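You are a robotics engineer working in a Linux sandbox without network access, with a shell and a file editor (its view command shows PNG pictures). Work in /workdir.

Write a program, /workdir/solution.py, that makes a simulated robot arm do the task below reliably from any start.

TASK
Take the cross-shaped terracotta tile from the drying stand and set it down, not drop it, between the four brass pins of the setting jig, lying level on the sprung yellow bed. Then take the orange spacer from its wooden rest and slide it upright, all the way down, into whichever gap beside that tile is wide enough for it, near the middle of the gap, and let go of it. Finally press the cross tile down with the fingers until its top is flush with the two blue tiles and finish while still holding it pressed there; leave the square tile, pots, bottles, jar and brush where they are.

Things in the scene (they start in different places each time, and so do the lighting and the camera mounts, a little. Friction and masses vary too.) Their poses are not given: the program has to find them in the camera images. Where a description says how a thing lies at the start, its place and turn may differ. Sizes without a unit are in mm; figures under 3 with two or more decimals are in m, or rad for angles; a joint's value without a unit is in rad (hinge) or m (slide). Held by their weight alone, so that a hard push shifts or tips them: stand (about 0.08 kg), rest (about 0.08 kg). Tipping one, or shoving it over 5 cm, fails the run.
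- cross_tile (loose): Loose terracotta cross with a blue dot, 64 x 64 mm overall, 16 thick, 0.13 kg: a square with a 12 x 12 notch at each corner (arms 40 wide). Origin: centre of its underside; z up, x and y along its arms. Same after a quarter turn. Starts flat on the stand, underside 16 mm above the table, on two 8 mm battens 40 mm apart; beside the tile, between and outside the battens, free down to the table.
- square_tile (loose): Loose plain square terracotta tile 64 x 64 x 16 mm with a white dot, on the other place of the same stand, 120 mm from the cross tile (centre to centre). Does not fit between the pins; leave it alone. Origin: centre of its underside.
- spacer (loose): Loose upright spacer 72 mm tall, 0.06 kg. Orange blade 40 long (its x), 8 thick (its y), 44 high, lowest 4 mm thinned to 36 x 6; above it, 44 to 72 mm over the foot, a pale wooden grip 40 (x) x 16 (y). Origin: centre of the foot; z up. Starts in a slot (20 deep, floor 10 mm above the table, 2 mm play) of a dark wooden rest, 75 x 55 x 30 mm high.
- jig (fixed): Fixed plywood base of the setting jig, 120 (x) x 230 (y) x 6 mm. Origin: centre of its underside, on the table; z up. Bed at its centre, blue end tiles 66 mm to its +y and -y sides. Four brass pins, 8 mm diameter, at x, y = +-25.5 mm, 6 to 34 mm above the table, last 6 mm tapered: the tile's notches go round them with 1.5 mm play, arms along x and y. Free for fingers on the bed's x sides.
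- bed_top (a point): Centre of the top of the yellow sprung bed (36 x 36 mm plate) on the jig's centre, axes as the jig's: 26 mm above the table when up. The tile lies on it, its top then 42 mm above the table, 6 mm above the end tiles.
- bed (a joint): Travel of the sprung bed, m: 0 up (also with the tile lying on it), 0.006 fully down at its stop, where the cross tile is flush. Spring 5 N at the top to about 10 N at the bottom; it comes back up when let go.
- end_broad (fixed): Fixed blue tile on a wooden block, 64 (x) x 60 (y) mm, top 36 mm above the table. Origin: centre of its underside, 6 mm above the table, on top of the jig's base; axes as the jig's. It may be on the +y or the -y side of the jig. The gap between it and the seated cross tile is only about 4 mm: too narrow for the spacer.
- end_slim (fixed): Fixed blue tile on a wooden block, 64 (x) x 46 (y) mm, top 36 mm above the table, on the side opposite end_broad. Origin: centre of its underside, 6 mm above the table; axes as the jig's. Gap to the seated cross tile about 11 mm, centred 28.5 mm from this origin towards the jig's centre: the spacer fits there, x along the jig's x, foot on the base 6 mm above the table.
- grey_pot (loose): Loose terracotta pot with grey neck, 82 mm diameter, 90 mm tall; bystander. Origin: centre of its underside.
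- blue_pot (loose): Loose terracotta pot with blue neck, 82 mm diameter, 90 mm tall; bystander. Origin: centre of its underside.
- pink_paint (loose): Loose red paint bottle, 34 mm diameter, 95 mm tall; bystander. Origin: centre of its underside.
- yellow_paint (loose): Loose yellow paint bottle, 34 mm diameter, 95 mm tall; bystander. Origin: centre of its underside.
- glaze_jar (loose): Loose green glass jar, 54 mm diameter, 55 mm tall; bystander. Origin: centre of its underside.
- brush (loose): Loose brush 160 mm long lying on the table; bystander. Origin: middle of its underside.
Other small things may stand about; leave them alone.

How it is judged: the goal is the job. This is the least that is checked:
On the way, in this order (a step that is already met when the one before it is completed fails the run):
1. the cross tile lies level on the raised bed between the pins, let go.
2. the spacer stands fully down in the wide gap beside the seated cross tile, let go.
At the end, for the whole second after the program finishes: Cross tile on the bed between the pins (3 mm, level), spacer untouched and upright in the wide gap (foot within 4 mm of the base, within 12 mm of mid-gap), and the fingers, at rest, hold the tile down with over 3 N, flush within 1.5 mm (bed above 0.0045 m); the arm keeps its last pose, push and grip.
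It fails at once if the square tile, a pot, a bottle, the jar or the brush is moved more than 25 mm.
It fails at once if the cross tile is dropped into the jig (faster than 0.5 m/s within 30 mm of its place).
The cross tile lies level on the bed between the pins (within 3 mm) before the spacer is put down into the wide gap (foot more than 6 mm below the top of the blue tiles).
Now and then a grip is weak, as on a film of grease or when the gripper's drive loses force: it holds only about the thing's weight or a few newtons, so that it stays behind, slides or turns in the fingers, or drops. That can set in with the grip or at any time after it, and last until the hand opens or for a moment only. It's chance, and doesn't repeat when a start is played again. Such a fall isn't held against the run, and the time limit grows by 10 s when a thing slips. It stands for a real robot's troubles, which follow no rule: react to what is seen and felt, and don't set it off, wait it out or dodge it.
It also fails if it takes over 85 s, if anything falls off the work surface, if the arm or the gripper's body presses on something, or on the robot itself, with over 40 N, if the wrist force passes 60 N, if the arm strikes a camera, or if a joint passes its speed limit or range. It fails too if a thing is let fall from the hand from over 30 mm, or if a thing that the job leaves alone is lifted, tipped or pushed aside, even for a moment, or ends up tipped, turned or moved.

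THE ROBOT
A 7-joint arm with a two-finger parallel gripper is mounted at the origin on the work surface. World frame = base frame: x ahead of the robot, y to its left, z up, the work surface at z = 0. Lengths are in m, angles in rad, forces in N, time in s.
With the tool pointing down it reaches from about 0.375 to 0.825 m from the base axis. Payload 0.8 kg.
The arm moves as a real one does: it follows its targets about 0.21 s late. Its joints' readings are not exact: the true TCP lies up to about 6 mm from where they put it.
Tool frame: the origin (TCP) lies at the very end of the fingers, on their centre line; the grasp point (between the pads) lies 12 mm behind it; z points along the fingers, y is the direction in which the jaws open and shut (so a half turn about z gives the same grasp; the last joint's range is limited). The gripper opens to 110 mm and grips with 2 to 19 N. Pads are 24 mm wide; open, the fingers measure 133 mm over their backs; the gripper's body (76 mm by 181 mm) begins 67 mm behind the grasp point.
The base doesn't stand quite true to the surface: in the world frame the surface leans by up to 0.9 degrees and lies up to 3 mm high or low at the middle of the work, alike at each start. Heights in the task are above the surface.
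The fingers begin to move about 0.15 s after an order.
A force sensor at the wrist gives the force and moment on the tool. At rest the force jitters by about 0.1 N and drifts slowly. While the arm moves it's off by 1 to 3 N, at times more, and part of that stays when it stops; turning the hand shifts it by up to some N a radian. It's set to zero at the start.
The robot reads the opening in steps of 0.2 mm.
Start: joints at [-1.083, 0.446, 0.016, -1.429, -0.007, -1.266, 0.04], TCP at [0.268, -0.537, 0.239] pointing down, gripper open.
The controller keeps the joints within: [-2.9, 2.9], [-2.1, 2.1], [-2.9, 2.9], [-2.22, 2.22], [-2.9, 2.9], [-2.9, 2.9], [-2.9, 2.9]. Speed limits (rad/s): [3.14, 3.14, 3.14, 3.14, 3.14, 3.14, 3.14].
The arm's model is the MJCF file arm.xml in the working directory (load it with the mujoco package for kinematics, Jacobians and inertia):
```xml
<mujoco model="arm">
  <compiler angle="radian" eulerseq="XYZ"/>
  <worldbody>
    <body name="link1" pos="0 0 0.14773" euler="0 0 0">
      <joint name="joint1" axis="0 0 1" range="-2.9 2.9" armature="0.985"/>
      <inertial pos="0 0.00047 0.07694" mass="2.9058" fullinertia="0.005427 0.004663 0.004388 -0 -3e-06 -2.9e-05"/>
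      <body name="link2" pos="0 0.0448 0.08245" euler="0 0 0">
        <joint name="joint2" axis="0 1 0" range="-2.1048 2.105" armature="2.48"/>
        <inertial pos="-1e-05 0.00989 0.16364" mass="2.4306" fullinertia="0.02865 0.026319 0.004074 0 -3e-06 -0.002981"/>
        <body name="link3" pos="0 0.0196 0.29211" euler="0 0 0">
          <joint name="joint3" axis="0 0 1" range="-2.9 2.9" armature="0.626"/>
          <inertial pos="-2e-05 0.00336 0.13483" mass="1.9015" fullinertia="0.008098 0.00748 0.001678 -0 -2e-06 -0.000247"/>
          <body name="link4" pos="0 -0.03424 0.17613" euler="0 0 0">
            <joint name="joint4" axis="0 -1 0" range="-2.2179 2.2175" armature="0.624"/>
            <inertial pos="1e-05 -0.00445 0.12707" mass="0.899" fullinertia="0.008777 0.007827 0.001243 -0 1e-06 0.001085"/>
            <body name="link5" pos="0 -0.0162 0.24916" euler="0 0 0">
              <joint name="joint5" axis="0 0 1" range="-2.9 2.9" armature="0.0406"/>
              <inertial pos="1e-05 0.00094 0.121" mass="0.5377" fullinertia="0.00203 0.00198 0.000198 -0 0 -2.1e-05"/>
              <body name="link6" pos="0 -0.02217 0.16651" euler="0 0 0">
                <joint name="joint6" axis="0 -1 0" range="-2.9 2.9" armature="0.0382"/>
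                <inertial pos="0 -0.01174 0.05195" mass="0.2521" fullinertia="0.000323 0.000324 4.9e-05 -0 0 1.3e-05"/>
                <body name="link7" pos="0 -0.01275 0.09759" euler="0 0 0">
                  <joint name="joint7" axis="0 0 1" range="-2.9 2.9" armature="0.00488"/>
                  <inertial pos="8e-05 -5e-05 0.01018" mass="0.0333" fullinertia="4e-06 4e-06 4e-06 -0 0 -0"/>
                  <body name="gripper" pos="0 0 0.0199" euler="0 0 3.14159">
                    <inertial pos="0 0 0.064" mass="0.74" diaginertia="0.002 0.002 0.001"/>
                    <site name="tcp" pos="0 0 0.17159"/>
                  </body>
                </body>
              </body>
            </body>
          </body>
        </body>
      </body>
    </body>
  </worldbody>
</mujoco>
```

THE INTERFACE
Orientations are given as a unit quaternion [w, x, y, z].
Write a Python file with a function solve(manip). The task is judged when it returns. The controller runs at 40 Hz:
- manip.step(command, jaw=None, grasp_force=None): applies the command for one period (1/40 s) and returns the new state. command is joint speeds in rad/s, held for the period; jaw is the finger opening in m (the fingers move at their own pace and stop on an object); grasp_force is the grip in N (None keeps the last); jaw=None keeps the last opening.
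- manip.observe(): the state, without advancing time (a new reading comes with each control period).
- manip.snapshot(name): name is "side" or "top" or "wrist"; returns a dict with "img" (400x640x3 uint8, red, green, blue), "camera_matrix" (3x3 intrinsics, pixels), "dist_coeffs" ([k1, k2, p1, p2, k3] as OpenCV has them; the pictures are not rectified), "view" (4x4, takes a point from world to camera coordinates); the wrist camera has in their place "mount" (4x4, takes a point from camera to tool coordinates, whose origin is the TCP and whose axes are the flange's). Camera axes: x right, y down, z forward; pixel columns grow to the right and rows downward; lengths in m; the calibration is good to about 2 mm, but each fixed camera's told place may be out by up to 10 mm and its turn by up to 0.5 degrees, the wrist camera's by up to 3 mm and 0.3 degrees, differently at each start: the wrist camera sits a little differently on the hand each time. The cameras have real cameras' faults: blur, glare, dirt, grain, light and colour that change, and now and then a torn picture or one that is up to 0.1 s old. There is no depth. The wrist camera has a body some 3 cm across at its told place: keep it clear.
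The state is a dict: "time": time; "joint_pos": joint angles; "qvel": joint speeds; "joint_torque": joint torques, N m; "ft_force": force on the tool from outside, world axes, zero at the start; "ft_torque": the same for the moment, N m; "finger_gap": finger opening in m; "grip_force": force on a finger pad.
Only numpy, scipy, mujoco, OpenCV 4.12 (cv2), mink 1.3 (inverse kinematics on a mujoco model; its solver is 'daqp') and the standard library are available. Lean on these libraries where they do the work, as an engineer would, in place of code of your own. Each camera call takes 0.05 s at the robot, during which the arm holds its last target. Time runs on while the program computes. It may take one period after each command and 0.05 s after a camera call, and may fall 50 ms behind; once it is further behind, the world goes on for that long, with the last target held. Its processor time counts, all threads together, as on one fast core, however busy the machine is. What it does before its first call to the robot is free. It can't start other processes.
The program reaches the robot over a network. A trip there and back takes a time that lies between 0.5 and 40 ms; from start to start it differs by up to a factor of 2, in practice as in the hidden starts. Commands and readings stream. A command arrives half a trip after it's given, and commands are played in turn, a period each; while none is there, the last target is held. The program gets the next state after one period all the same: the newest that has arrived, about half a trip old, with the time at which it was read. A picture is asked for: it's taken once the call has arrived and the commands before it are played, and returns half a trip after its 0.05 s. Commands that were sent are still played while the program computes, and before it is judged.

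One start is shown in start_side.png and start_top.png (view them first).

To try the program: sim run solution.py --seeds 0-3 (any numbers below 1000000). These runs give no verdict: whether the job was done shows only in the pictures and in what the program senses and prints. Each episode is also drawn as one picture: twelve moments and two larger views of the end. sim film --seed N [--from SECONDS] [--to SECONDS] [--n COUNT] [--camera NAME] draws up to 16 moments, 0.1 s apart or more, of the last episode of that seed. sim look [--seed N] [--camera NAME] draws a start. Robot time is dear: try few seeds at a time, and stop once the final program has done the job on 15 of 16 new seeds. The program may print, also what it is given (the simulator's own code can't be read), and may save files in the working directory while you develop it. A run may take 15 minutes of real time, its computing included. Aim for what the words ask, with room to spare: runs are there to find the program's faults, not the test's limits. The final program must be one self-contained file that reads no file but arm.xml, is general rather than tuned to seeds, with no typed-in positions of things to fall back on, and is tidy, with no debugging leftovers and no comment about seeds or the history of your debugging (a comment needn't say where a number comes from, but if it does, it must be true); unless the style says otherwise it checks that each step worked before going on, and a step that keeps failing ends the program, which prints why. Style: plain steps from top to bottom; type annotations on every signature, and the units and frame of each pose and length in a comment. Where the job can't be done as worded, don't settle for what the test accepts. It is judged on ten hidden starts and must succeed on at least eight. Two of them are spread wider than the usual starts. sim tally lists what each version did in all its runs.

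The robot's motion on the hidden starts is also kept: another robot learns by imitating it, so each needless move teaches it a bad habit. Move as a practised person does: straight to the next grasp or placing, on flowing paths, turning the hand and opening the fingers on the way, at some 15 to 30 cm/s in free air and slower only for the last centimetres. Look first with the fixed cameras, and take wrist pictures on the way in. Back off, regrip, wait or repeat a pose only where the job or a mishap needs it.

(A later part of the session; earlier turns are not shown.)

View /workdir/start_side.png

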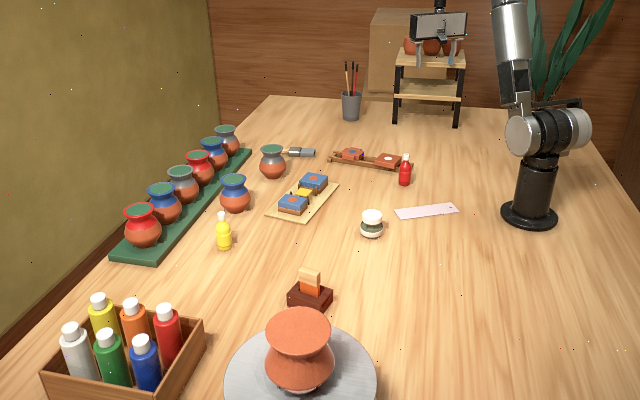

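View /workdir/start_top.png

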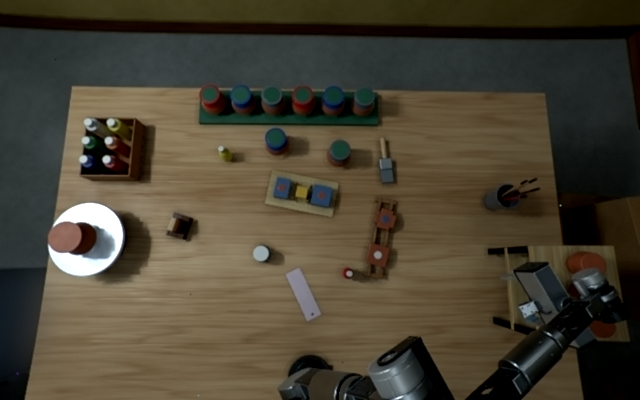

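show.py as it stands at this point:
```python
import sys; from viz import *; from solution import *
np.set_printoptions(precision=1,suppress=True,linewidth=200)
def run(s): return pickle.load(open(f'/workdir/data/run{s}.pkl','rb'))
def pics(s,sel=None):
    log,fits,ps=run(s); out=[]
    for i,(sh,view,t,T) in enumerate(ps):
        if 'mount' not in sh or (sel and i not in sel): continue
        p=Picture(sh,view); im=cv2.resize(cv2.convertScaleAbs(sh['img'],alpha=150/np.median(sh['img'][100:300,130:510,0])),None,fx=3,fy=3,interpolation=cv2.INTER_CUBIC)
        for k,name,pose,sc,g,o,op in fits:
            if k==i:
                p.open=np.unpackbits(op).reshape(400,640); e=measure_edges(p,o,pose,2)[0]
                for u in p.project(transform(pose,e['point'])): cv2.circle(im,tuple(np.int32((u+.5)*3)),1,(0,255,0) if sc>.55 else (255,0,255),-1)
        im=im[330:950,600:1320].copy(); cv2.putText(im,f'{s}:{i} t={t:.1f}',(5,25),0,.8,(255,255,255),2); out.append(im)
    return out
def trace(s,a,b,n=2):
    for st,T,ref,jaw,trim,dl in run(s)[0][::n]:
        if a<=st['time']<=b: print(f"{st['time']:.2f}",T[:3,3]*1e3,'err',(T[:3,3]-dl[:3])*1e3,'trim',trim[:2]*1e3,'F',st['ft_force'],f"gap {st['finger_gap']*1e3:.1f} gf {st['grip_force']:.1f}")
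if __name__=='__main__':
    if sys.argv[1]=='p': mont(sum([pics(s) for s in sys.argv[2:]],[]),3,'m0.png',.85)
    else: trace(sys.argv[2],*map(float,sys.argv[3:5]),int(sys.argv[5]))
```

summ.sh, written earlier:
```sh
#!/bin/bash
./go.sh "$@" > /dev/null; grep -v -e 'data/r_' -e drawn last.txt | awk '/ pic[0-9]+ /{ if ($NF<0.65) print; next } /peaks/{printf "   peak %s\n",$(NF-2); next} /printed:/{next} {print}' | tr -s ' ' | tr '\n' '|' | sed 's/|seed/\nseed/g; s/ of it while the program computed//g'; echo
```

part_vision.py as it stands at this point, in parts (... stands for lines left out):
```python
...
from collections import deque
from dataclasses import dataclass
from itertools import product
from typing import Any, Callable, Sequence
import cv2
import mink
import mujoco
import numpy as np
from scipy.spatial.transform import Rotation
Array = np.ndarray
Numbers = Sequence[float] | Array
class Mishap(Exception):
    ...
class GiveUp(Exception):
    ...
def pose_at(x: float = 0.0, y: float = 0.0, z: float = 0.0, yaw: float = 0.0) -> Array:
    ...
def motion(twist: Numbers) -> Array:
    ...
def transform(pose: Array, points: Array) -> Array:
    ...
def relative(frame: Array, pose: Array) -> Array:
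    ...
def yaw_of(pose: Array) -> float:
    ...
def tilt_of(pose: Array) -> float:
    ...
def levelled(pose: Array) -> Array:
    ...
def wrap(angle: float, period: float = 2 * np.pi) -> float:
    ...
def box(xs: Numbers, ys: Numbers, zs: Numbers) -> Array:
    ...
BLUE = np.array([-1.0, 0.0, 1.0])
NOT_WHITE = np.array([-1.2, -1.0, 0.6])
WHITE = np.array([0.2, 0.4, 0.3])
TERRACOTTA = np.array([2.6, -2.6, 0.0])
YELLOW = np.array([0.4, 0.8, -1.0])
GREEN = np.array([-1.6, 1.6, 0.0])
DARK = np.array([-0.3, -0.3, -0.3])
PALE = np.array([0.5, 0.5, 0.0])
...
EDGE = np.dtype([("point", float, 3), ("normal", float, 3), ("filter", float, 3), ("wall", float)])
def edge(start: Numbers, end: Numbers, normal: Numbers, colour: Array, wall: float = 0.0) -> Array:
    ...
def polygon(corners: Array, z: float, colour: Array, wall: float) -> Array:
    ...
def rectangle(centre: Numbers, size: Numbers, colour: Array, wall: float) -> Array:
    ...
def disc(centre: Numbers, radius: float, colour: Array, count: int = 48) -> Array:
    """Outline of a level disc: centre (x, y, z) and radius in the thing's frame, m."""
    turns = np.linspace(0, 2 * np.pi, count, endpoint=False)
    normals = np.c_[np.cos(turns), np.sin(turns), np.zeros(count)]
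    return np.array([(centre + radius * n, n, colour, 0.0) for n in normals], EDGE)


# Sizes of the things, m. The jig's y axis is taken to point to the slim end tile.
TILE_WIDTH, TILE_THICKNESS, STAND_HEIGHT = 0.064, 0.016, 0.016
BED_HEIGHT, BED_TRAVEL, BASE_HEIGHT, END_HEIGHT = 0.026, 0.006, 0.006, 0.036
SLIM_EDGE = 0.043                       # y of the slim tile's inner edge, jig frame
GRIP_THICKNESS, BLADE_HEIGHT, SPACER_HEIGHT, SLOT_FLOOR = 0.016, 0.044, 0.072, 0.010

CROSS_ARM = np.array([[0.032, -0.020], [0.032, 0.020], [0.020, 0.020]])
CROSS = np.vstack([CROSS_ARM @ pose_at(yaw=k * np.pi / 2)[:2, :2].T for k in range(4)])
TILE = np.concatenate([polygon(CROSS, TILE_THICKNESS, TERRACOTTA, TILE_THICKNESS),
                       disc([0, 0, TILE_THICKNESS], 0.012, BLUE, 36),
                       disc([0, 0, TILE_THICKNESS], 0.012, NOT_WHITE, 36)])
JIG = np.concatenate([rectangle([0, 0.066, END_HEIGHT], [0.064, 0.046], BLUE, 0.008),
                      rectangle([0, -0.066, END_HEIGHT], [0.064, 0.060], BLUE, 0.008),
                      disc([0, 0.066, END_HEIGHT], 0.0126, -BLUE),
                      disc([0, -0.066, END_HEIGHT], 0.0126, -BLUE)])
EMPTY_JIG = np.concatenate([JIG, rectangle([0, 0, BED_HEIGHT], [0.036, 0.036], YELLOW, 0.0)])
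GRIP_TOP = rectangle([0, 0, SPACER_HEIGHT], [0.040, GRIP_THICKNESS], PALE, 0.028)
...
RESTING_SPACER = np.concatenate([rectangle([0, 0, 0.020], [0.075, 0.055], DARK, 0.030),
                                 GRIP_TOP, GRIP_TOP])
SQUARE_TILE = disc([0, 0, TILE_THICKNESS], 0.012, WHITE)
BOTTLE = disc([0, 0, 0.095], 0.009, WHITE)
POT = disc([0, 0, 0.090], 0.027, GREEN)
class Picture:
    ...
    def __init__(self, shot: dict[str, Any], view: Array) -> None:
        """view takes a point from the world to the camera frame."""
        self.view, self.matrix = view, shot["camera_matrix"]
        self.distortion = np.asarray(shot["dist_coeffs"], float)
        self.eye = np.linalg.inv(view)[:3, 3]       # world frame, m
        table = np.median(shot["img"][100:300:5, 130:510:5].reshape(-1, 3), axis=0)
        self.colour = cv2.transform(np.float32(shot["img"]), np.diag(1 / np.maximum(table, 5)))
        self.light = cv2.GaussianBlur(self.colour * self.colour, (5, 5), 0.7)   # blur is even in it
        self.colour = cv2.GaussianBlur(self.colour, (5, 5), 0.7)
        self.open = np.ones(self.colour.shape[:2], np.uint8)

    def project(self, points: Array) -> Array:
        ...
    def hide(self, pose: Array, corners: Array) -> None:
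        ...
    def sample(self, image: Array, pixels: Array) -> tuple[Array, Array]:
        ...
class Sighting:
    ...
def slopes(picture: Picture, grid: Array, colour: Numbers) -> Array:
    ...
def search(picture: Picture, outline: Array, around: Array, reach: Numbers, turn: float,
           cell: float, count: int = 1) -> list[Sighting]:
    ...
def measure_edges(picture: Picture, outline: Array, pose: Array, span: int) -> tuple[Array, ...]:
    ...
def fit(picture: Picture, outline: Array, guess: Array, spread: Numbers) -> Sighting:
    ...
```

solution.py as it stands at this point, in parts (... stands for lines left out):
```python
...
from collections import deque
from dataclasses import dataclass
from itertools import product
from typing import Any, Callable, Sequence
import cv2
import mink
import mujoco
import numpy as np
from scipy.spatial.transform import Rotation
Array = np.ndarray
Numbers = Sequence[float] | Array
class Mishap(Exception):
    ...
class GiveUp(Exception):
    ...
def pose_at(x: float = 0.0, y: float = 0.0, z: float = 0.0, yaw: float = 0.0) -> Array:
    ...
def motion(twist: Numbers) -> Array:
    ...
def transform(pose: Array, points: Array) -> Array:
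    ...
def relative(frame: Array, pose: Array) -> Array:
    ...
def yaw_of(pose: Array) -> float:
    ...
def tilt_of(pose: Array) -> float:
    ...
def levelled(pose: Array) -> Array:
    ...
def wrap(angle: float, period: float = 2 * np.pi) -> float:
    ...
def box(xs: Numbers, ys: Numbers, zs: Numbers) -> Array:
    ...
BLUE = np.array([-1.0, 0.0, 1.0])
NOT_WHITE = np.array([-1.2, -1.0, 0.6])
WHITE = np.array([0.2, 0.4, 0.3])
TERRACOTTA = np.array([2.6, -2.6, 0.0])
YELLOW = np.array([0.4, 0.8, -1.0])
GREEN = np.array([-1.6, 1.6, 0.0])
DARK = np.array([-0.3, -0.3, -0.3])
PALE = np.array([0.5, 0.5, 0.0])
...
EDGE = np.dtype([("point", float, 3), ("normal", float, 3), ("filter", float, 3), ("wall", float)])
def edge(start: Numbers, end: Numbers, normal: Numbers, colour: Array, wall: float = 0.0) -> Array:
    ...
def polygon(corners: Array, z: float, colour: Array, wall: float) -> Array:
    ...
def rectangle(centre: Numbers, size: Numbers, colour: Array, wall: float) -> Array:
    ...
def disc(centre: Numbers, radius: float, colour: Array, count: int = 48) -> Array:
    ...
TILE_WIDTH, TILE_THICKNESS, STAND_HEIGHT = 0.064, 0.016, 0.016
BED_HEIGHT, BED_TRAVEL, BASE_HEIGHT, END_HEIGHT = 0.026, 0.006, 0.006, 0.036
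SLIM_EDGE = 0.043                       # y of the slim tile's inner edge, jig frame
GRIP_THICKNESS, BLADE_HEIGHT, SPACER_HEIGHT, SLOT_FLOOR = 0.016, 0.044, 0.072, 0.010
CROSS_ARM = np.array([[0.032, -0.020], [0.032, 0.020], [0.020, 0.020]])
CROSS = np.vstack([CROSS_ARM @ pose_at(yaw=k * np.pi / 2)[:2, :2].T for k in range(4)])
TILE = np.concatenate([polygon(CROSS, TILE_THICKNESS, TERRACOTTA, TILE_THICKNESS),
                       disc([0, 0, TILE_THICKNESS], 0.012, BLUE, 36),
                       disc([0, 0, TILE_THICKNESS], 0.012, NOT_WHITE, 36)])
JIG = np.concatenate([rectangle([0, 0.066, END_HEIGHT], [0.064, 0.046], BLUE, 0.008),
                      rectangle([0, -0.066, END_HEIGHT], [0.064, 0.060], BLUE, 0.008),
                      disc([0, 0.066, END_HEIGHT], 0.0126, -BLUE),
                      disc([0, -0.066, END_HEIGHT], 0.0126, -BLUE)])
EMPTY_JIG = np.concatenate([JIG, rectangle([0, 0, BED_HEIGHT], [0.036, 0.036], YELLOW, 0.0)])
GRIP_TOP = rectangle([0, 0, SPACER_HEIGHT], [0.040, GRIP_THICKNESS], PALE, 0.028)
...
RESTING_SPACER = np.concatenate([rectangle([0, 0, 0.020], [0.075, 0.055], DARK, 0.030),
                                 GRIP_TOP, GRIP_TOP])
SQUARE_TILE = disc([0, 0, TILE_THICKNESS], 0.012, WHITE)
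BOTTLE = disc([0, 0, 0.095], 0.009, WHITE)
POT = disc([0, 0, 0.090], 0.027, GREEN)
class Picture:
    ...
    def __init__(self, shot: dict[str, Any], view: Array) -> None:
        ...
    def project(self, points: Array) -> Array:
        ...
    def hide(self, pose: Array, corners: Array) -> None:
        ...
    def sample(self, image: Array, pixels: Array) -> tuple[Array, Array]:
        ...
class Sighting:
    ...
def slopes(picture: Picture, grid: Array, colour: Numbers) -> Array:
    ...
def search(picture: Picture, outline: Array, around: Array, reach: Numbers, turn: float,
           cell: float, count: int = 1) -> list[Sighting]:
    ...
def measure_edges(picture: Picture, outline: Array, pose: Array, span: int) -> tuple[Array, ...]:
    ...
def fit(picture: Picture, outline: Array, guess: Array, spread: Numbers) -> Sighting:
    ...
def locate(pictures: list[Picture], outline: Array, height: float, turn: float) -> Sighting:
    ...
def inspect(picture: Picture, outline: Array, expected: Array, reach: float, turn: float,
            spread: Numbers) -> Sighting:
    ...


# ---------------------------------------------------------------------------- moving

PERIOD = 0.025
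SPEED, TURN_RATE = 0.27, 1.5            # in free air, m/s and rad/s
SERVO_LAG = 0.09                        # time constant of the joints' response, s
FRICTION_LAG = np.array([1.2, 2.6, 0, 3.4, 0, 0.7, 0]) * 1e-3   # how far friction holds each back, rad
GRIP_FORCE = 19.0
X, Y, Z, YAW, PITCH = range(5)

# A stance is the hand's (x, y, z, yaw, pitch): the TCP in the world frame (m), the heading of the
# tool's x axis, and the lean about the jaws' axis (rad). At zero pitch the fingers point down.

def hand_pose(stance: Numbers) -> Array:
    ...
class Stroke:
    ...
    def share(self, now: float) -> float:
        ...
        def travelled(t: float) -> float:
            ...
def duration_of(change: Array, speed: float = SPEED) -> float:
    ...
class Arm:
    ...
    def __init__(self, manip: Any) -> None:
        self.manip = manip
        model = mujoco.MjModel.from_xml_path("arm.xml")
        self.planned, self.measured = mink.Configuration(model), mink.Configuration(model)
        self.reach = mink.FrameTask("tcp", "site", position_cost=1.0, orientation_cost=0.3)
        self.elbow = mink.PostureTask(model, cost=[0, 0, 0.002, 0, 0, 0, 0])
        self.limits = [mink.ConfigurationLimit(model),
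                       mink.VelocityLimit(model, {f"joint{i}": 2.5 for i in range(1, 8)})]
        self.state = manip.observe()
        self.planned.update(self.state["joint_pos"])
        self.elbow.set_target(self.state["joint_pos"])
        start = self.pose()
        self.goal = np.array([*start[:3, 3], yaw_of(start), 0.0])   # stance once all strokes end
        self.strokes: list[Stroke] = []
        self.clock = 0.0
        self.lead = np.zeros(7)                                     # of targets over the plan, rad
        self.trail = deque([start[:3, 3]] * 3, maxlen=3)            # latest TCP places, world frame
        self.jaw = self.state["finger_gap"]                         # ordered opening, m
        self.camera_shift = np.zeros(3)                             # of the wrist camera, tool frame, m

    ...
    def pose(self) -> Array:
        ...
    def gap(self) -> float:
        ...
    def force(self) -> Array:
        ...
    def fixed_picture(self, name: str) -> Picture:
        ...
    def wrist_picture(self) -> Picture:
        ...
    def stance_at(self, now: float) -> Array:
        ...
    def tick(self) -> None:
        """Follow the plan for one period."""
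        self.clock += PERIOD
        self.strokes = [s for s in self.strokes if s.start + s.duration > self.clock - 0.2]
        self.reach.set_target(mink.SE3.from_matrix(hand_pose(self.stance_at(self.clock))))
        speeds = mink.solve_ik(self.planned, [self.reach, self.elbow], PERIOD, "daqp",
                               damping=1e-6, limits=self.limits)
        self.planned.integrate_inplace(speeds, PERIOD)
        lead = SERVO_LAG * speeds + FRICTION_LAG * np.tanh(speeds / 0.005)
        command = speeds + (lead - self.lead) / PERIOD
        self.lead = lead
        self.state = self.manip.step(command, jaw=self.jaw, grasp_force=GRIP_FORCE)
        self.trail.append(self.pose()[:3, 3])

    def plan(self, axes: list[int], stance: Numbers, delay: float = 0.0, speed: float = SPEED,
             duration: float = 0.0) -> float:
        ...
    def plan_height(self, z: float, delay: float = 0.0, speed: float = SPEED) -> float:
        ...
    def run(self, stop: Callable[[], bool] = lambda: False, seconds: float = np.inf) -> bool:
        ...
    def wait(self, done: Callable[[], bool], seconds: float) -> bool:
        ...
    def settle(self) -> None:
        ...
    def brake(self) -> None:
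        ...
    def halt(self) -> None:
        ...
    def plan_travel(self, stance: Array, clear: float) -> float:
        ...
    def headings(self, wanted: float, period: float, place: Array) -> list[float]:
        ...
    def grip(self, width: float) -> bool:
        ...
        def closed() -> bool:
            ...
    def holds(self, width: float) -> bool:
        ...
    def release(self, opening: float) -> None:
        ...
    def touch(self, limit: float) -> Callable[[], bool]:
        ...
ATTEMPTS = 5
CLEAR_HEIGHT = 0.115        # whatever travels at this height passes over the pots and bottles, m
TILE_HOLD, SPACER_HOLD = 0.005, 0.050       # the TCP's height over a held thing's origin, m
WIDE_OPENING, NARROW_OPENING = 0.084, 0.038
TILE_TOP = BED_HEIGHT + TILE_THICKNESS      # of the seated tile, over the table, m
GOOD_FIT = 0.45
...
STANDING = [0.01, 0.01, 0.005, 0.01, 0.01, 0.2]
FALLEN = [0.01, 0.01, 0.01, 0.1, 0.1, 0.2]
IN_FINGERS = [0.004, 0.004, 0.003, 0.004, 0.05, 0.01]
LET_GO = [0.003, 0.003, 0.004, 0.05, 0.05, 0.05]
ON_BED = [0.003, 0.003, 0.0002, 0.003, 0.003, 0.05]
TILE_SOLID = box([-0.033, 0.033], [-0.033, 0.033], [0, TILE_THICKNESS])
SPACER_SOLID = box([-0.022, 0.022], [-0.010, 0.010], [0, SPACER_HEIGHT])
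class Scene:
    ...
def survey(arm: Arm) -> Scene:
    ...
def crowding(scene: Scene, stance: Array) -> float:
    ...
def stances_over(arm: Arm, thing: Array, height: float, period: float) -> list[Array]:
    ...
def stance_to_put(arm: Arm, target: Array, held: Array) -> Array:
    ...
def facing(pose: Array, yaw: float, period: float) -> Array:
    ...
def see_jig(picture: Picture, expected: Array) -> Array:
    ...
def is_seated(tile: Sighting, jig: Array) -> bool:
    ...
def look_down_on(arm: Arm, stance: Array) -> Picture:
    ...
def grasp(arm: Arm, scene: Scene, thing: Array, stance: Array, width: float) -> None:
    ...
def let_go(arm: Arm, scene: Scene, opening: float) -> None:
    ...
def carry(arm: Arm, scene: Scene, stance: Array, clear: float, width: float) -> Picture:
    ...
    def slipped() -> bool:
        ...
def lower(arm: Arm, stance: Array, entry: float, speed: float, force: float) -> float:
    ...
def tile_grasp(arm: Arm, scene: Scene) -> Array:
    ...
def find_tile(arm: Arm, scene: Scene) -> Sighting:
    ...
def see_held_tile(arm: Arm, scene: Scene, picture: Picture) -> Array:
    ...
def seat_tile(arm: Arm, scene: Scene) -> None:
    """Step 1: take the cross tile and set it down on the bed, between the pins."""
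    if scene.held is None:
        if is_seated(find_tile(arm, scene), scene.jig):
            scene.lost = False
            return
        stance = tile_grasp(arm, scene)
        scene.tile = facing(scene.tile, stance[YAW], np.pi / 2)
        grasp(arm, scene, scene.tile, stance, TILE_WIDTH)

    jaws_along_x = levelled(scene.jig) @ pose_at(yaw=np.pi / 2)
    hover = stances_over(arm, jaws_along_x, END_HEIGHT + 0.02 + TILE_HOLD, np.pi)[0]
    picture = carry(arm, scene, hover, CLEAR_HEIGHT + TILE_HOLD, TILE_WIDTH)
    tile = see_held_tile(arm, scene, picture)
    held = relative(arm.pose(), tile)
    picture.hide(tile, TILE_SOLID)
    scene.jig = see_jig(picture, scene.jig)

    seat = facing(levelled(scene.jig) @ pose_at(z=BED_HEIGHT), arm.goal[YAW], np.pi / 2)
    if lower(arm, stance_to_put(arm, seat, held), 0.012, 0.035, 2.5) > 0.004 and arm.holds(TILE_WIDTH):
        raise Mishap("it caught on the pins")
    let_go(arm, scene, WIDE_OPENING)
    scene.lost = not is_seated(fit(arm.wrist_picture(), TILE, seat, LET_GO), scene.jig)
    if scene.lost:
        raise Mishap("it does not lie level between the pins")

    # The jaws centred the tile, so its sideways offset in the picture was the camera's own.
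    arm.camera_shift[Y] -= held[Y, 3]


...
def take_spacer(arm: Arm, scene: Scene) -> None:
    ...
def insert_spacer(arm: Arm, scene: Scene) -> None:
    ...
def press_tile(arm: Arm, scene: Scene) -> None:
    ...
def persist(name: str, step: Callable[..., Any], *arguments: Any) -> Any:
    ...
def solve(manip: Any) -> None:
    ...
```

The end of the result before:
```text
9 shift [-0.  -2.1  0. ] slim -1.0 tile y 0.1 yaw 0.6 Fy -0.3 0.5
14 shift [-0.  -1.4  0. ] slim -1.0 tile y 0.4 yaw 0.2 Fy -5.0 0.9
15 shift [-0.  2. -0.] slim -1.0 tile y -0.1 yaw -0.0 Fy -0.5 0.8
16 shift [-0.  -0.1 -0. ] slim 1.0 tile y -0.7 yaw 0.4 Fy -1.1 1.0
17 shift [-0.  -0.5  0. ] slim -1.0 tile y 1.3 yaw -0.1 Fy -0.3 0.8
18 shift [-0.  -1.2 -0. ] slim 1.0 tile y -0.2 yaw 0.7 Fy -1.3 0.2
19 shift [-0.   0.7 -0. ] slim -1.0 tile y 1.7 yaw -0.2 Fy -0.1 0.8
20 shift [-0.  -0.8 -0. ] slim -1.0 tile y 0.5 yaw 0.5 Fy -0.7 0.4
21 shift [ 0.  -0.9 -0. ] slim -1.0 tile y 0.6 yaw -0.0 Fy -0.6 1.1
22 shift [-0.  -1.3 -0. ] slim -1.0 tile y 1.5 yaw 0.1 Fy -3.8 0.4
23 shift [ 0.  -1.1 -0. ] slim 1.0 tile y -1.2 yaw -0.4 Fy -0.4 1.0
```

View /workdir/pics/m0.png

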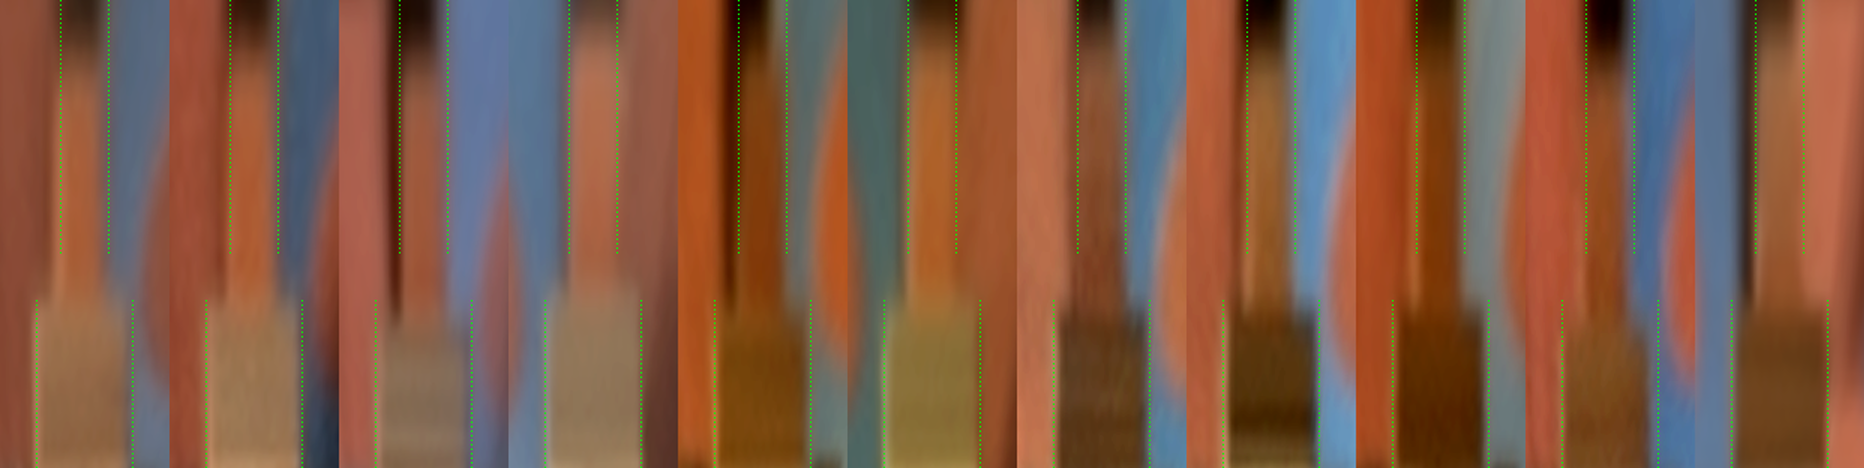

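```bash
cd /workdir; cat > t7.py <<'E'
from show import *
np.set_printoptions(precision=2)
R=[]
for s in list(range(0,24)):
    log,fits,ps=run(s)
    k=[f[0] for f in fits if f[1]=='RESTING_SPACER'][0]
    def P(i):
        sh,view,t,T=ps[i]; p=Picture(sh,view); return p
    get=lambda i,n:[f for f in fits if f[0]==i and f[1]==n][-1]
    def refit(i,n,o,spread):
        p=P(i); f=get(i,n); p.open=np.unpackbits(f[6]).reshape(400,640)
        if n=='TILE': p.open[:]=1; p.open[303:]=0; 
        return fit(p,o,f[2],spread).pose
    tool=lambda i:np.linalg.inv(ps[i][1])@np.linalg.inv(ps[i][0]['mount'])
    jig,tile=get(k-2,'JIG')[2],get(k-2,'TILE')[2]
    held=relative(tool(k-2),tile)
    i=max(i for i,l in enumerate(log) if l[0]['time']<ps[k-1][2] and l[3]==0); T=log[i][1]
    ax=T[:3,:3]
    pred=ax.T@((T@held)[:3,3]-(jig@pose_at(z=.026))[:3,3])
    pred2=ax.T@((T@held)[:3,3]-(levelled(jig)@pose_at(z=.026))[:3,3])
    j2,t2=get(k+1,'JIG')[2],get(k+1,'TILE')[2]
    real=ax.T@(t2[:3,3]-(j2@pose_at(z=.026))[:3,3])
    R.append(np.r_[pred2[:2],pred,real[:2],held[2,3]]*1e3); print(s,R[-1], np.degrees(jig[:2,2]),np.degrees(j2[:2,2]))
print(np.mean(R,0),np.std(R,0)); R=np.array(R); print(np.corrcoef(R[:,5]-R[:,2],R[:,4])[0,1], (R[:,5]-R[:,2]).std())
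E
python t7.py
```

```text
0 [-0.5  -0.55 -0.28 -0.67  2.68  1.12 -1.33  0.82] [ 0.13 -0.53] [-0.32 -0.79]
1 [-0.01  0.85 -0.29  0.67  1.36  0.02  1.07  1.26] [-0.23 -0.69] [-0.09  0.1 ]
2 [ 0.95  0.89  0.54  1.01  1.24  0.36  1.35 -0.22] [ 0.07 -0.95] [ 0.02 -0.71]
3 [ 0.58  1.    0.24  0.98  0.18  0.42 -0.41  1.1 ] [-0.03 -0.74] [ 0.56 -0.2 ]
4 [ 0.1   0.2  -0.07  0.16  0.16 -0.2   0.16  2.84] [-0.1  -0.36] [ 0.34 -0.56]
5 [ 0.44  0.67 -0.04  0.61 -0.85 -0.29  0.02  0.22] [-0.19 -1.06] [-0.17 -0.8 ]
6 [-0.07 -0.44 -0.73 -0.31  0.06 -0.45 -0.6  -0.43] [ 0.38 -1.44] [-0.03 -0.64]
7 [ 0.18 -0.38 -0.19 -0.39 -0.12  0.26 -0.21 -0.21] [-0.14 -0.81] [-0.03 -0.51]
8 [-0.23  1.33 -0.22  1.34  1.12  0.25  0.56  0.51] [0.   0.01] [ 0.52 -0.73]
9 [-0.08  1.38 -0.42  1.29  1.76  0.15  0.34  1.2 ] [-0.16 -0.74] [ 0.33 -0.74]
10 [0.26 1.32 0.34 1.34 2.81 1.28 1.15 0.82] [0.08 0.17] [ 0.02 -0.61]
11 [-0.24 -0.21 -0.49 -0.27  0.35 -0.25 -0.97  3.05] [-0.26 -0.51] [ 0.02 -0.69]
12 [ 0.78  1.1   0.25  1.    1.3   0.81  0.65 -1.  ] [-0.42 -1.1 ] [-0.22 -1.04]
13 [0.37 1.38 0.03 1.31 2.08 1.13 0.37 0.26] [-0.25 -0.73] [-0.35 -0.91]
14 [-0.1   1.01 -0.58  0.9   1.01  0.36  0.15  2.4 ] [-0.07 -1.09] [ 0.11 -0.44]
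15 [ 0.42  1.07 -0.35  0.95  0.5  -0.09  0.45  1.4 ] [-0.67 -1.58] [-0.29 -0.67]
16 [ 0.67 -0.6   0.3  -0.64  0.17  0.72 -1.01  3.25] [-0.17 -0.82] [-0.19 -0.52]
17 [ 0.56  0.81 -0.1   0.91  2.16  1.26  0.12  1.53] [ 0.35 -1.43] [ 0.43 -0.61]
18 [ 0.25  1.   -0.1   0.89  0.53  0.17  0.52  1.75] [-0.16 -0.8 ] [ 0.14 -1.02]
19 [0.52 0.78 0.27 0.95 3.22 1.74 0.59 1.78] [ 0.25 -0.61] [-0.23 -0.54]
20 [-0.25  1.17 -0.3   1.42  0.81  0.51  0.98  1.3 ] [ 0.55 -0.1 ] [ 0.39 -0.88]
21 [ 0.25  1.09 -0.03  1.32  2.63  0.65  0.83  2.12] [ 0.34 -0.71] [-0.01 -0.9 ]
22 [-0.21  1.09 -0.23  1.14  3.2   1.5   0.28  1.04] [ 0.11 -0.03] [ 0.02 -0.27]
23 [0.12 0.29 0.05 0.45 1.32 1.22 0.43 2.38] [ 0.32 -0.22] [ 0.07 -0.85]
[ 0.2   0.68 -0.1   0.68  1.24  0.53  0.23  1.22] [0.36 0.64 0.31 0.66 1.1  0.6  0.68 1.1 ]
0.8039048572499523 0.5308815189179392
```

```bash
cd /workdir; cat > t8.py <<'E'
from show import *
import solution as S
np.set_printoptions(precision=2)
D=[]
for s in range(24):
    log,fits,ps=run(s); k=[f[0] for f in fits if f[1]=='RESTING_SPACER'][0]
    get=lambda i,n:[f for f in fits if f[0]==i and f[1]==n][-1]
    i=max(i for i,l in enumerate(log) if l[0]['time']<ps[k-1][2] and l[3]==0)
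    D.append((ps[k-2],get(k-2,'TILE'),get(k-2,'JIG'),log[i][1],get(k+1,'JIG')[2],get(k+1,'TILE')[2]))
def ev(name,to=TILE,jo=JIG,gam=2,spread=IN_FINGERS,verbose=False):
    R=[]
    for (sh,view,_,_),ft,fj,T,j2,t2 in D:
        p=Picture(sh,view)
        if gam!=2:
            tb=np.median(sh['img'][100:300:5,130:510:5].reshape(-1,3),0); p.light=cv2.GaussianBlur(np.float32((sh['img']/tb)**gam),(5,5),.7)
        p.open=np.unpackbits(ft[6]).reshape(400,640); tile=fit(p,to,ft[4],spread).pose
        if verbose:
            e,a,m,st=measure_edges(p,TILE,tile,3); i=e['wall']>0; e2=e[i]; key=np.c_[e2['normal'][:,:2],(e2['normal']*e2['point']).sum(1)*1e3].round(1)
        p.open=np.unpackbits(fj[6]).reshape(400,640); jig=fit(p,jo,fj[2],STANDING).pose
        held=relative(np.linalg.inv(view)@np.linalg.inv(sh['mount']),tile); ax=T[:3,:3]
        pred=ax.T@((T@held)[:3,3]-(jig@pose_at(z=.026))[:3,3]); real=ax.T@(t2[:3,3]-(j2@pose_at(z=.026))[:3,3])
        R.append((pred-real)*1e3)
        if verbose: print(R[-1],np.degrees(tilt_of(tile)).round(1),'dot',np.median(m[~i]).round(2),' '.join(f"{u[0]:.0f},{u[1]:.0f},{u[2]:.0f}:{np.median(m[i][(key==u).all(1)]):.1f}" for u in np.unique(key,axis=0)))
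    print(name,np.mean(R,0),np.std(R,0))
ev('base',verbose=True)
for g in (1.5,2.4): ev(f'gam{g}',gam=g)
ev('tight z',spread=[.004,.004,.0005,.004,.05,.01]); ev('tight pitch',spread=[.004,.004,.003,.004,.005,.01])
out=polygon(CROSS,.016,TERRACOTTA,.016)
ev('no dot',to=out)
for r in (.0118,.012):
  for h in (.016,.0166):
    ev(f'dot {r} {h}',to=np.concatenate([out,disc([0,0,h],r,BLUE,36),disc([0,0,h],r,NOT_WHITE,36)]))
ev('dot terra',to=np.concatenate([out,disc([0,0,.016],.012,-TERRACOTTA,72)]))
ev('dot blue',to=np.concatenate([out,disc([0,0,.016],.012,BLUE,36)]))
ev('jig terra',jo=np.concatenate([JIG[JIG['wall']>0],disc([0,.066,.036],.0126,TERRACOTTA),disc([0,-.066,.036],.0126,TERRACOTTA)]))
E
python t8.py
```

```text
[-1.46  0.71  2.97] 1.1 dot 0.01 -1,0,20:0.3 -1,-0,32:-0.1 0,-1,20:-0.6 0,1,20:0.5
[-0.28 -0.34  1.46] 0.2 dot 0.16 -1,0,20:0.4 -1,-0,32:-0.4 0,-1,20:-0.4 0,1,20:-0.0
[ 0.26 -0.38  0.96] 0.4 dot 0.03 -1,0,20:-0.1 -1,-0,32:-0.0 0,-1,20:0.2 0,1,20:0.4
[-0.13  1.38 -0.05] 0.1 dot -0.03 -1,0,20:0.2 -1,-0,32:-0.4 0,-1,20:0.3 0,1,20:0.6
[0.1  0.03 0.11] 0.7 dot 0.06 -1,0,20:0.0 -1,-0,32:-0.1 0,-1,20:0.3 0,1,20:0.0
[ 0.26  0.62 -0.76] 1.0 dot 0.09 -1,0,20:0.4 -1,-0,32:-0.3 0,-1,20:-0.3 0,1,20:-0.4
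[-0.23  0.26 -0.06] 1.0 dot 0.16 -1,0,20:-0.1 -1,-0,32:-0.2 0,-1,20:0.1 0,1,20:-0.6
[-0.44 -0.22  0.22] 0.8 dot 0.07 -1,0,20:-0.0 -1,-0,32:-0.0 0,-1,20:0.1 -0,-1,32:0.9 0,1,20:-0.2
[-0.48  0.77  1.11] 0.5 dot 0.06 -1,0,20:-0.0 -1,-0,32:-0.1 0,-1,20:0.6 -0,-1,32:0.2 0,1,20:0.0 0,1,32:-0.0
[-0.56  0.93  1.56] 0.2 dot 0.09 -1,0,20:0.0 -1,-0,32:-0.2 0,-1,20:0.1 -0,-1,32:0.7 0,1,20:-0.6 0,1,32:0.7
[-0.97  0.19  2.95] 0.6 dot 0.08 -1,0,20:-0.1 -1,-0,32:-0.2 0,-1,20:0.5 0,1,20:-0.1
[-0.17  0.63 -0.07] 0.2 dot 0.01 -1,0,20:-0.2 -1,-0,32:-0.0 0,-1,20:0.2 -0,-1,32:0.7 0,1,20:0.2 0,1,32:0.3
[-0.53  0.37  1.12] 0.3 dot 0.06 -1,0,20:0.1 -1,-0,32:-0.1 0,-1,20:0.0 0,1,20:0.3
[-1.12  0.96  1.98] 0.5 dot 0.02 -1,0,20:0.3 -1,-0,32:-0.3 0,-1,20:-0.0 0,1,20:0.0
[-0.92  0.78  0.71] 0.5 dot 0.1 -1,0,20:0.0 -1,-0,32:-0.2 0,-1,20:-0.5 0,1,20:0.1
[-0.25  0.51  0.21] 0.3 dot 0.13 -1,0,20:0.1 -1,-0,32:-0.0 0,-1,20:-0.3 -0,-1,32:0.3 0,1,20:-0.1
[-0.41  0.39  0.02] 5.5 dot -0.02 -1,0,20:-0.0 -1,-0,32:0.1 0,-1,20:-0.4 -0,-1,32:0.1 0,1,20:-0.4 0,1,32:0.1
[-1.38  0.83  1.79] 1.0 dot -0.09 -1,0,20:-0.1 -1,-0,32:0.1 0,-1,20:0.7 0,1,20:0.4
[-0.28  0.41  0.63] 0.9 dot 0.17 -1,0,20:0.1 -1,-0,32:-0.3 0,-1,20:-0.6 0,1,20:-0.0
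[-1.37  0.27  2.72] 0.8 dot -0.09 -1,0,20:0.1 -1,-0,32:0.1 0,-1,20:0.4 0,1,20:0.7
[-0.75  0.36  0.58] 0.5 dot -0.03 -1,0,20:-0.1 -1,-0,32:0.0 0,-1,20:0.8 -0,-1,32:0.5 0,1,20:0.0 0,1,32:0.8
[-0.56  0.43  2.1 ] 0.8 dot -0.1 -1,0,20:0.4 -1,-0,32:0.0 0,-1,20:0.4 0,1,20:1.1
[-1.72  0.82  3.13] 0.7 dot 0.03 -1,0,20:0.4 -1,-0,32:-0.1 0,-1,20:0.5 -0,-1,32:-0.0 0,1,20:-0.2
[-1.18 -0.04  1.34] 1.8 dot -0.16 -1,0,20:-0.2 -1,-0,32:0.4 0,-1,20:1.4 -0,-1,32:0.4 0,1,20:0.0
base [-0.61  0.45  1.11] [0.54 0.42 1.08]
gam1.5 [-0.46  0.48  0.65] [0.34 0.41 0.57]
gam2.4 [-0.78  0.42  1.53] [0.81 0.42 1.58]
tight z [-1.59  0.51  2.58] [0.6  0.42 1.2 ]
tight pitch [-0.55  0.44  1.08] [0.74 0.43 1.28]
no dot [-0.95  0.45  1.57] [0.63 0.44 1.12]
dot 0.0118 0.016 [0.05 0.41 0.  ] [0.5  0.42 1.05]
dot 0.0118 0.0166 [0.05 0.39 0.21] [0.53 0.42 1.09]
dot 0.012 0.016 [-0.61  0.45  1.11] [0.54 0.42 1.08]
dot 0.012 0.0166 [-0.66  0.43  1.42] [0.57 0.42 1.12]
dot terra [ 0.06  0.38 -0.09] [0.67 0.41 1.31]
dot blue [-0.89  0.44  1.48] [0.65 0.42 1.24]
jig terra [-0.59  0.43  1.  ] [0.52 0.41 0.97]
```

```bash
cd /workdir; python - <<'E'
exec(open('t8.py').read().split("ev('base'")[0])
out=polygon(CROSS,.016,TERRACOTTA,.016)
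for g in (1.0,1.25,1.4,1.55,1.7):
  for r in (.0119,.012): ev(f'gam{g} {r}',gam=g,to=np.concatenate([out,disc([0,0,.016],r,BLUE,36),disc([0,0,.016],r,NOT_WHITE,36)]))
# depth of the other fits against the felt truth, by exponent
for g in (1,1.25,1.5,2):
  Z_=[]
  for s in range(24):
    log,fits,ps=run(s); k=[f[0] for f in fits if f[1]=='RESTING_SPACER'][0]
    def rf(i,n,o,sp):
        f=[f for f in fits if f[0]==i and f[1]==n][-1]; sh,view=ps[i][:2]; p=Picture(sh,view); tb=np.median(sh['img'][100:300:5,130:510:5].reshape(-1,3),0); p.light=cv2.GaussianBlur(np.float32((sh['img']/tb)**g),(5,5),.7)
        p.open=np.unpackbits(f[6]).reshape(400,640); r=fit(p,o,f[4] if n!='JIG' else f[2],sp); return r.pose,r.score,np.linalg.inv(view)@np.linalg.inv(sh['mount'])
    t0,s0,_=rf(k-3,'TILE',TILE,STANDING); t1,s1,T1=rf(k-2,'TILE',TILE,IN_FINGERS); r,s2,_=rf(k,'RESTING_SPACER',RESTING_SPACER,STANDING); j,s3,_=rf(k+1,'JIG',JIG,STANDING)
    zg=[l[1][2,3] for l in log if l[0]['grip_force']>17 and abs(l[0]['finger_gap']-.064)<.002 and l[0]['time']>ps[k-3][2]][0]
    S_=[l[1][2,3] for l in log if l[0]['grip_force']>17 and abs(l[0]['finger_gap']-.016)<.002]
    Z_.append([(zg-t0[2,3]-relative(T1,t1)[2,3])*1e3, ((S_[-1]-j[2,3]-.006)-(S_[0]-r[2,3]))*1e3,s0,s1,s2,s3])
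  print(g,np.mean(Z_,0),np.std(Z_,0),np.min(Z_,0))
E
```

```text
gam1.0 0.0119 [-0.25  0.5  -0.09] [0.29 0.39 0.35]
gam1.0 0.012 [-0.59  0.52  0.51] [0.28 0.4  0.32]
gam1.25 0.0119 [-0.15  0.48 -0.05] [0.28 0.4  0.42]
gam1.25 0.012 [-0.46  0.5   0.52] [0.29 0.4  0.4 ]
gam1.4 0.0119 [-0.13  0.46  0.03] [0.32 0.4  0.51]
gam1.4 0.012 [-0.44  0.48  0.57] [0.31 0.4  0.49]
gam1.55 0.0119 [-0.15  0.45  0.14] [0.34 0.41 0.63]
gam1.55 0.012 [-0.46  0.47  0.69] [0.34 0.41 0.63]
gam1.7 0.0119 [-0.19  0.45  0.27] [0.39 0.41 0.76]
gam1.7 0.012 [-0.51  0.46  0.82] [0.41 0.41 0.78]
1 [-0.97 -0.11  0.88  0.91  0.74  0.96] [1.51 1.38 0.06 0.05 0.05 0.05] [-5.25 -2.68  0.78  0.73  0.63  0.82]
1.25 [-0.7   0.09  0.95  0.93  0.74  0.96] [1.26 1.29 0.03 0.04 0.05 0.05] [-3.83 -2.19  0.88  0.83  0.66  0.82]
1.5 [0.26 0.16 0.98 0.94 0.74 0.94] [1.02 1.33 0.02 0.04 0.06 0.06] [-2.13 -2.83  0.95  0.83  0.65  0.76]
2 [ 1.6  -0.13  0.99  0.95  0.72  0.9 ] [0.77 1.6  0.01 0.03 0.07 0.09] [-0.67 -3.9   0.97  0.86  0.62  0.71]
```

```bash
cd /workdir; python - <<'E'
s=open('part_vision.py').read()
s=s.replace("        self.light = cv2.GaussianBlur(self.colour * self.colour, (5, 5), 0.7)   # blur is even in it\n","        # With the camera's tone curve partly undone, a blurred edge stays where it truly is.\n        self.light = cv2.GaussianBlur(cv2.pow(self.colour, 1.4), (5, 5), 0.7)\n")
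s=s.replace('0.012, BLUE, 36','0.0119, BLUE, 36').replace('0.012, NOT_WHITE','0.0119, NOT_WHITE')
open('part_vision.py','w').write(s)
s=open('part_task.py').read()
s=s.replace('''        self.reach.set_target(mink.SE3.from_matrix(hand_pose(self.stance_at(self.clock))))
''','''        stance, earlier = self.stance_at(self.clock), self.stance_at(self.clock - SERVO_DELAY)
        if np.linalg.norm((stance - earlier)[:3]) > 0.07 * SERVO_DELAY:
            self.trim *= 0.95
        elif np.linalg.norm((stance - earlier)[:3]) > 0.002 * SERVO_DELAY:
            self.trim[:2] = np.clip(self.trim[:2] + 3 * PERIOD * (earlier[:2] - self.trail[-1][:2]), -0.002, 0.002)
        self.reach.set_target(mink.SE3.from_matrix(hand_pose(stance + self.trim)))
''')
s=s.replace("        self.trail = deque","        self.trim = np.zeros(5)                                     # takes out drift in slow moves, m\n        self.trail = deque")
s=s.replace("FRICTION_LAG = np.array([1.2, 2.6, 0, 3.4,","SERVO_DELAY = 0.1                       # what is left of their lateness once that is made up for, s\nFRICTION_LAG = np.array([1.2, 2.4, 0, 3.0,")
s=s.replace('''    seat = facing(levelled(scene.jig) @ pose_at(z=BED_HEIGHT), arm.goal[YAW], np.pi / 2)
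''','''    # Part of the play between the pins is used to leave the wide gap wider.
    seat = facing(levelled(scene.jig @ pose_at(0, -0.0003, BED_HEIGHT)), arm.goal[YAW], np.pi / 2)
''')
open('part_task.py','w').write(s)
E
cat > inj.py <<'E'

# ---- fault injection: let the fingers go slack for a moment
import os, json
_cfg = json.load(open('/workdir/inj.json'))
_tick2 = Arm.tick; _st = {'t0': None, 'done': False}
def _tk2(self):
    w = _cfg['width']
    if _st['t0'] is None and self.jaw == 0 and self.state['grip_force'] > 17 and abs(self.gap() - w) < .003: _st['t0'] = self.clock
    jaw = self.jaw
    if _st['t0'] is not None and 0 <= self.clock - _st['t0'] - _cfg['after'] < 0.3 and jaw == 0: self.jaw = w + 0.002
    _tick2(self); self.jaw = jaw
Arm.tick = _tk2
E
cat > peek.py <<'E'
_take = take_spacer
def take_spacer(arm, scene):
    if scene.lost:
        look_down_on(arm, arm.goal); arm.fixed_picture('top'); arm.fixed_picture('side'); raise GiveUp('peek')
    _take(arm, scene)
E
cat inj.py peek.py > extra.py
echo '{"width":0.016,"after":1.2}' > inj.json; ./summ.sh 30-32 extra.py; echo '{"width":0.064,"after":1.2}' > inj.json; ./summ.sh 33-34 extra.py
```

```text
seed 30: ran (14.96 s, 0.38 s)| peak 3.4,| on bed [ -72.9 -295.1 17.5] False| short -0.2 [-0.3 0.7 2.3]| on bed [ 0.6 -1.4 25.4] True| Inserting the spacer: it slipped out of the fingers| Stopped: peek| end [-0.3 0.5 -0.3] min grip in carry 18.96952450275421
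seed 31: ran (14.82 s, 0.36 s)| peak 3.82,| on bed [-141.7 -239.7 16.7] False| short -1.3 [-0.8 0.3 2.8]| on bed [ 1.7 -0.3 25.4] True| t=9.8 pic5 RESTING_SPACER [588.6 310.2 16.6] yaw 29.3 tilt 0.0 score 0.60| Inserting the spacer: it slipped out of the fingers| Stopped: peek| end [-0.1 -0.2 -0.4] min grip in carry 18.903505504131317
seed 32: ran (15.29 s, 0.38 s)| peak 16.41,| on bed [-160.1 -420.6 18.5] False| t=6.4 pic3 JIG [588.3 106.4 -0.3] yaw -5.2 tilt 0.6 score 0.56| short 14.4 [-1.6 -2.1 6.8]| Seating the cross tile: it caught on the pins| short 0.8 [-0.9 -0.7 3.6]| on bed [ 1.2 -1.6 25.6] True| Inserting the spacer: it slipped out of the fingers| Stopped: peek| end [-0.2 0.3 0. ] min grip in carry 18.906217217445374|3 run|
seed 33: ran (23.87 s, 0.43 s)| peak 14.94,| on bed [ -60.2 -431.2 15.4] False| Seating the cross tile: it slipped out of the fingers| on bed [ -31.4 -239.7 2.5] False| short 1.4 [-0.9 0.1 2.8]| on bed [-0.4 0.7 28. ] True| on bed [-0.7 1.2 26. ] True| short 27.2 [-2.1 -0.4 8.9]| Inserting the spacer: its foot met the edge of the gap| on bed [-0.7 1.2 26. ] True| short 1.2 [-1.7 -2.5 4.7]| Done: the tile is held flush and the spacer stands in the wide gap.| end [-2.7 -0.6 14.4] min grip in carry 18.801870346069336
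seed 34: ran (22.92 s, 0.47 s)| peak 15.9,| on bed [-174.3 -417.2 16.9] False| Seating the cross tile: it slipped out of the fingers| on bed [ -97.1 -213.2 3.2] False| short 0.5 [0.4 0.7 1.9]| on bed [-0.7 -0.6 26.2] True| on bed [-0.8 -1.3 26. ] True| short -1.2 [-1. 0.3 5.7]| Done: the tile is held flush and the spacer stands in the wide gap.| end [-5.8 -0.2 14.7] min grip in carry 18.951038718223572|2 run|
```

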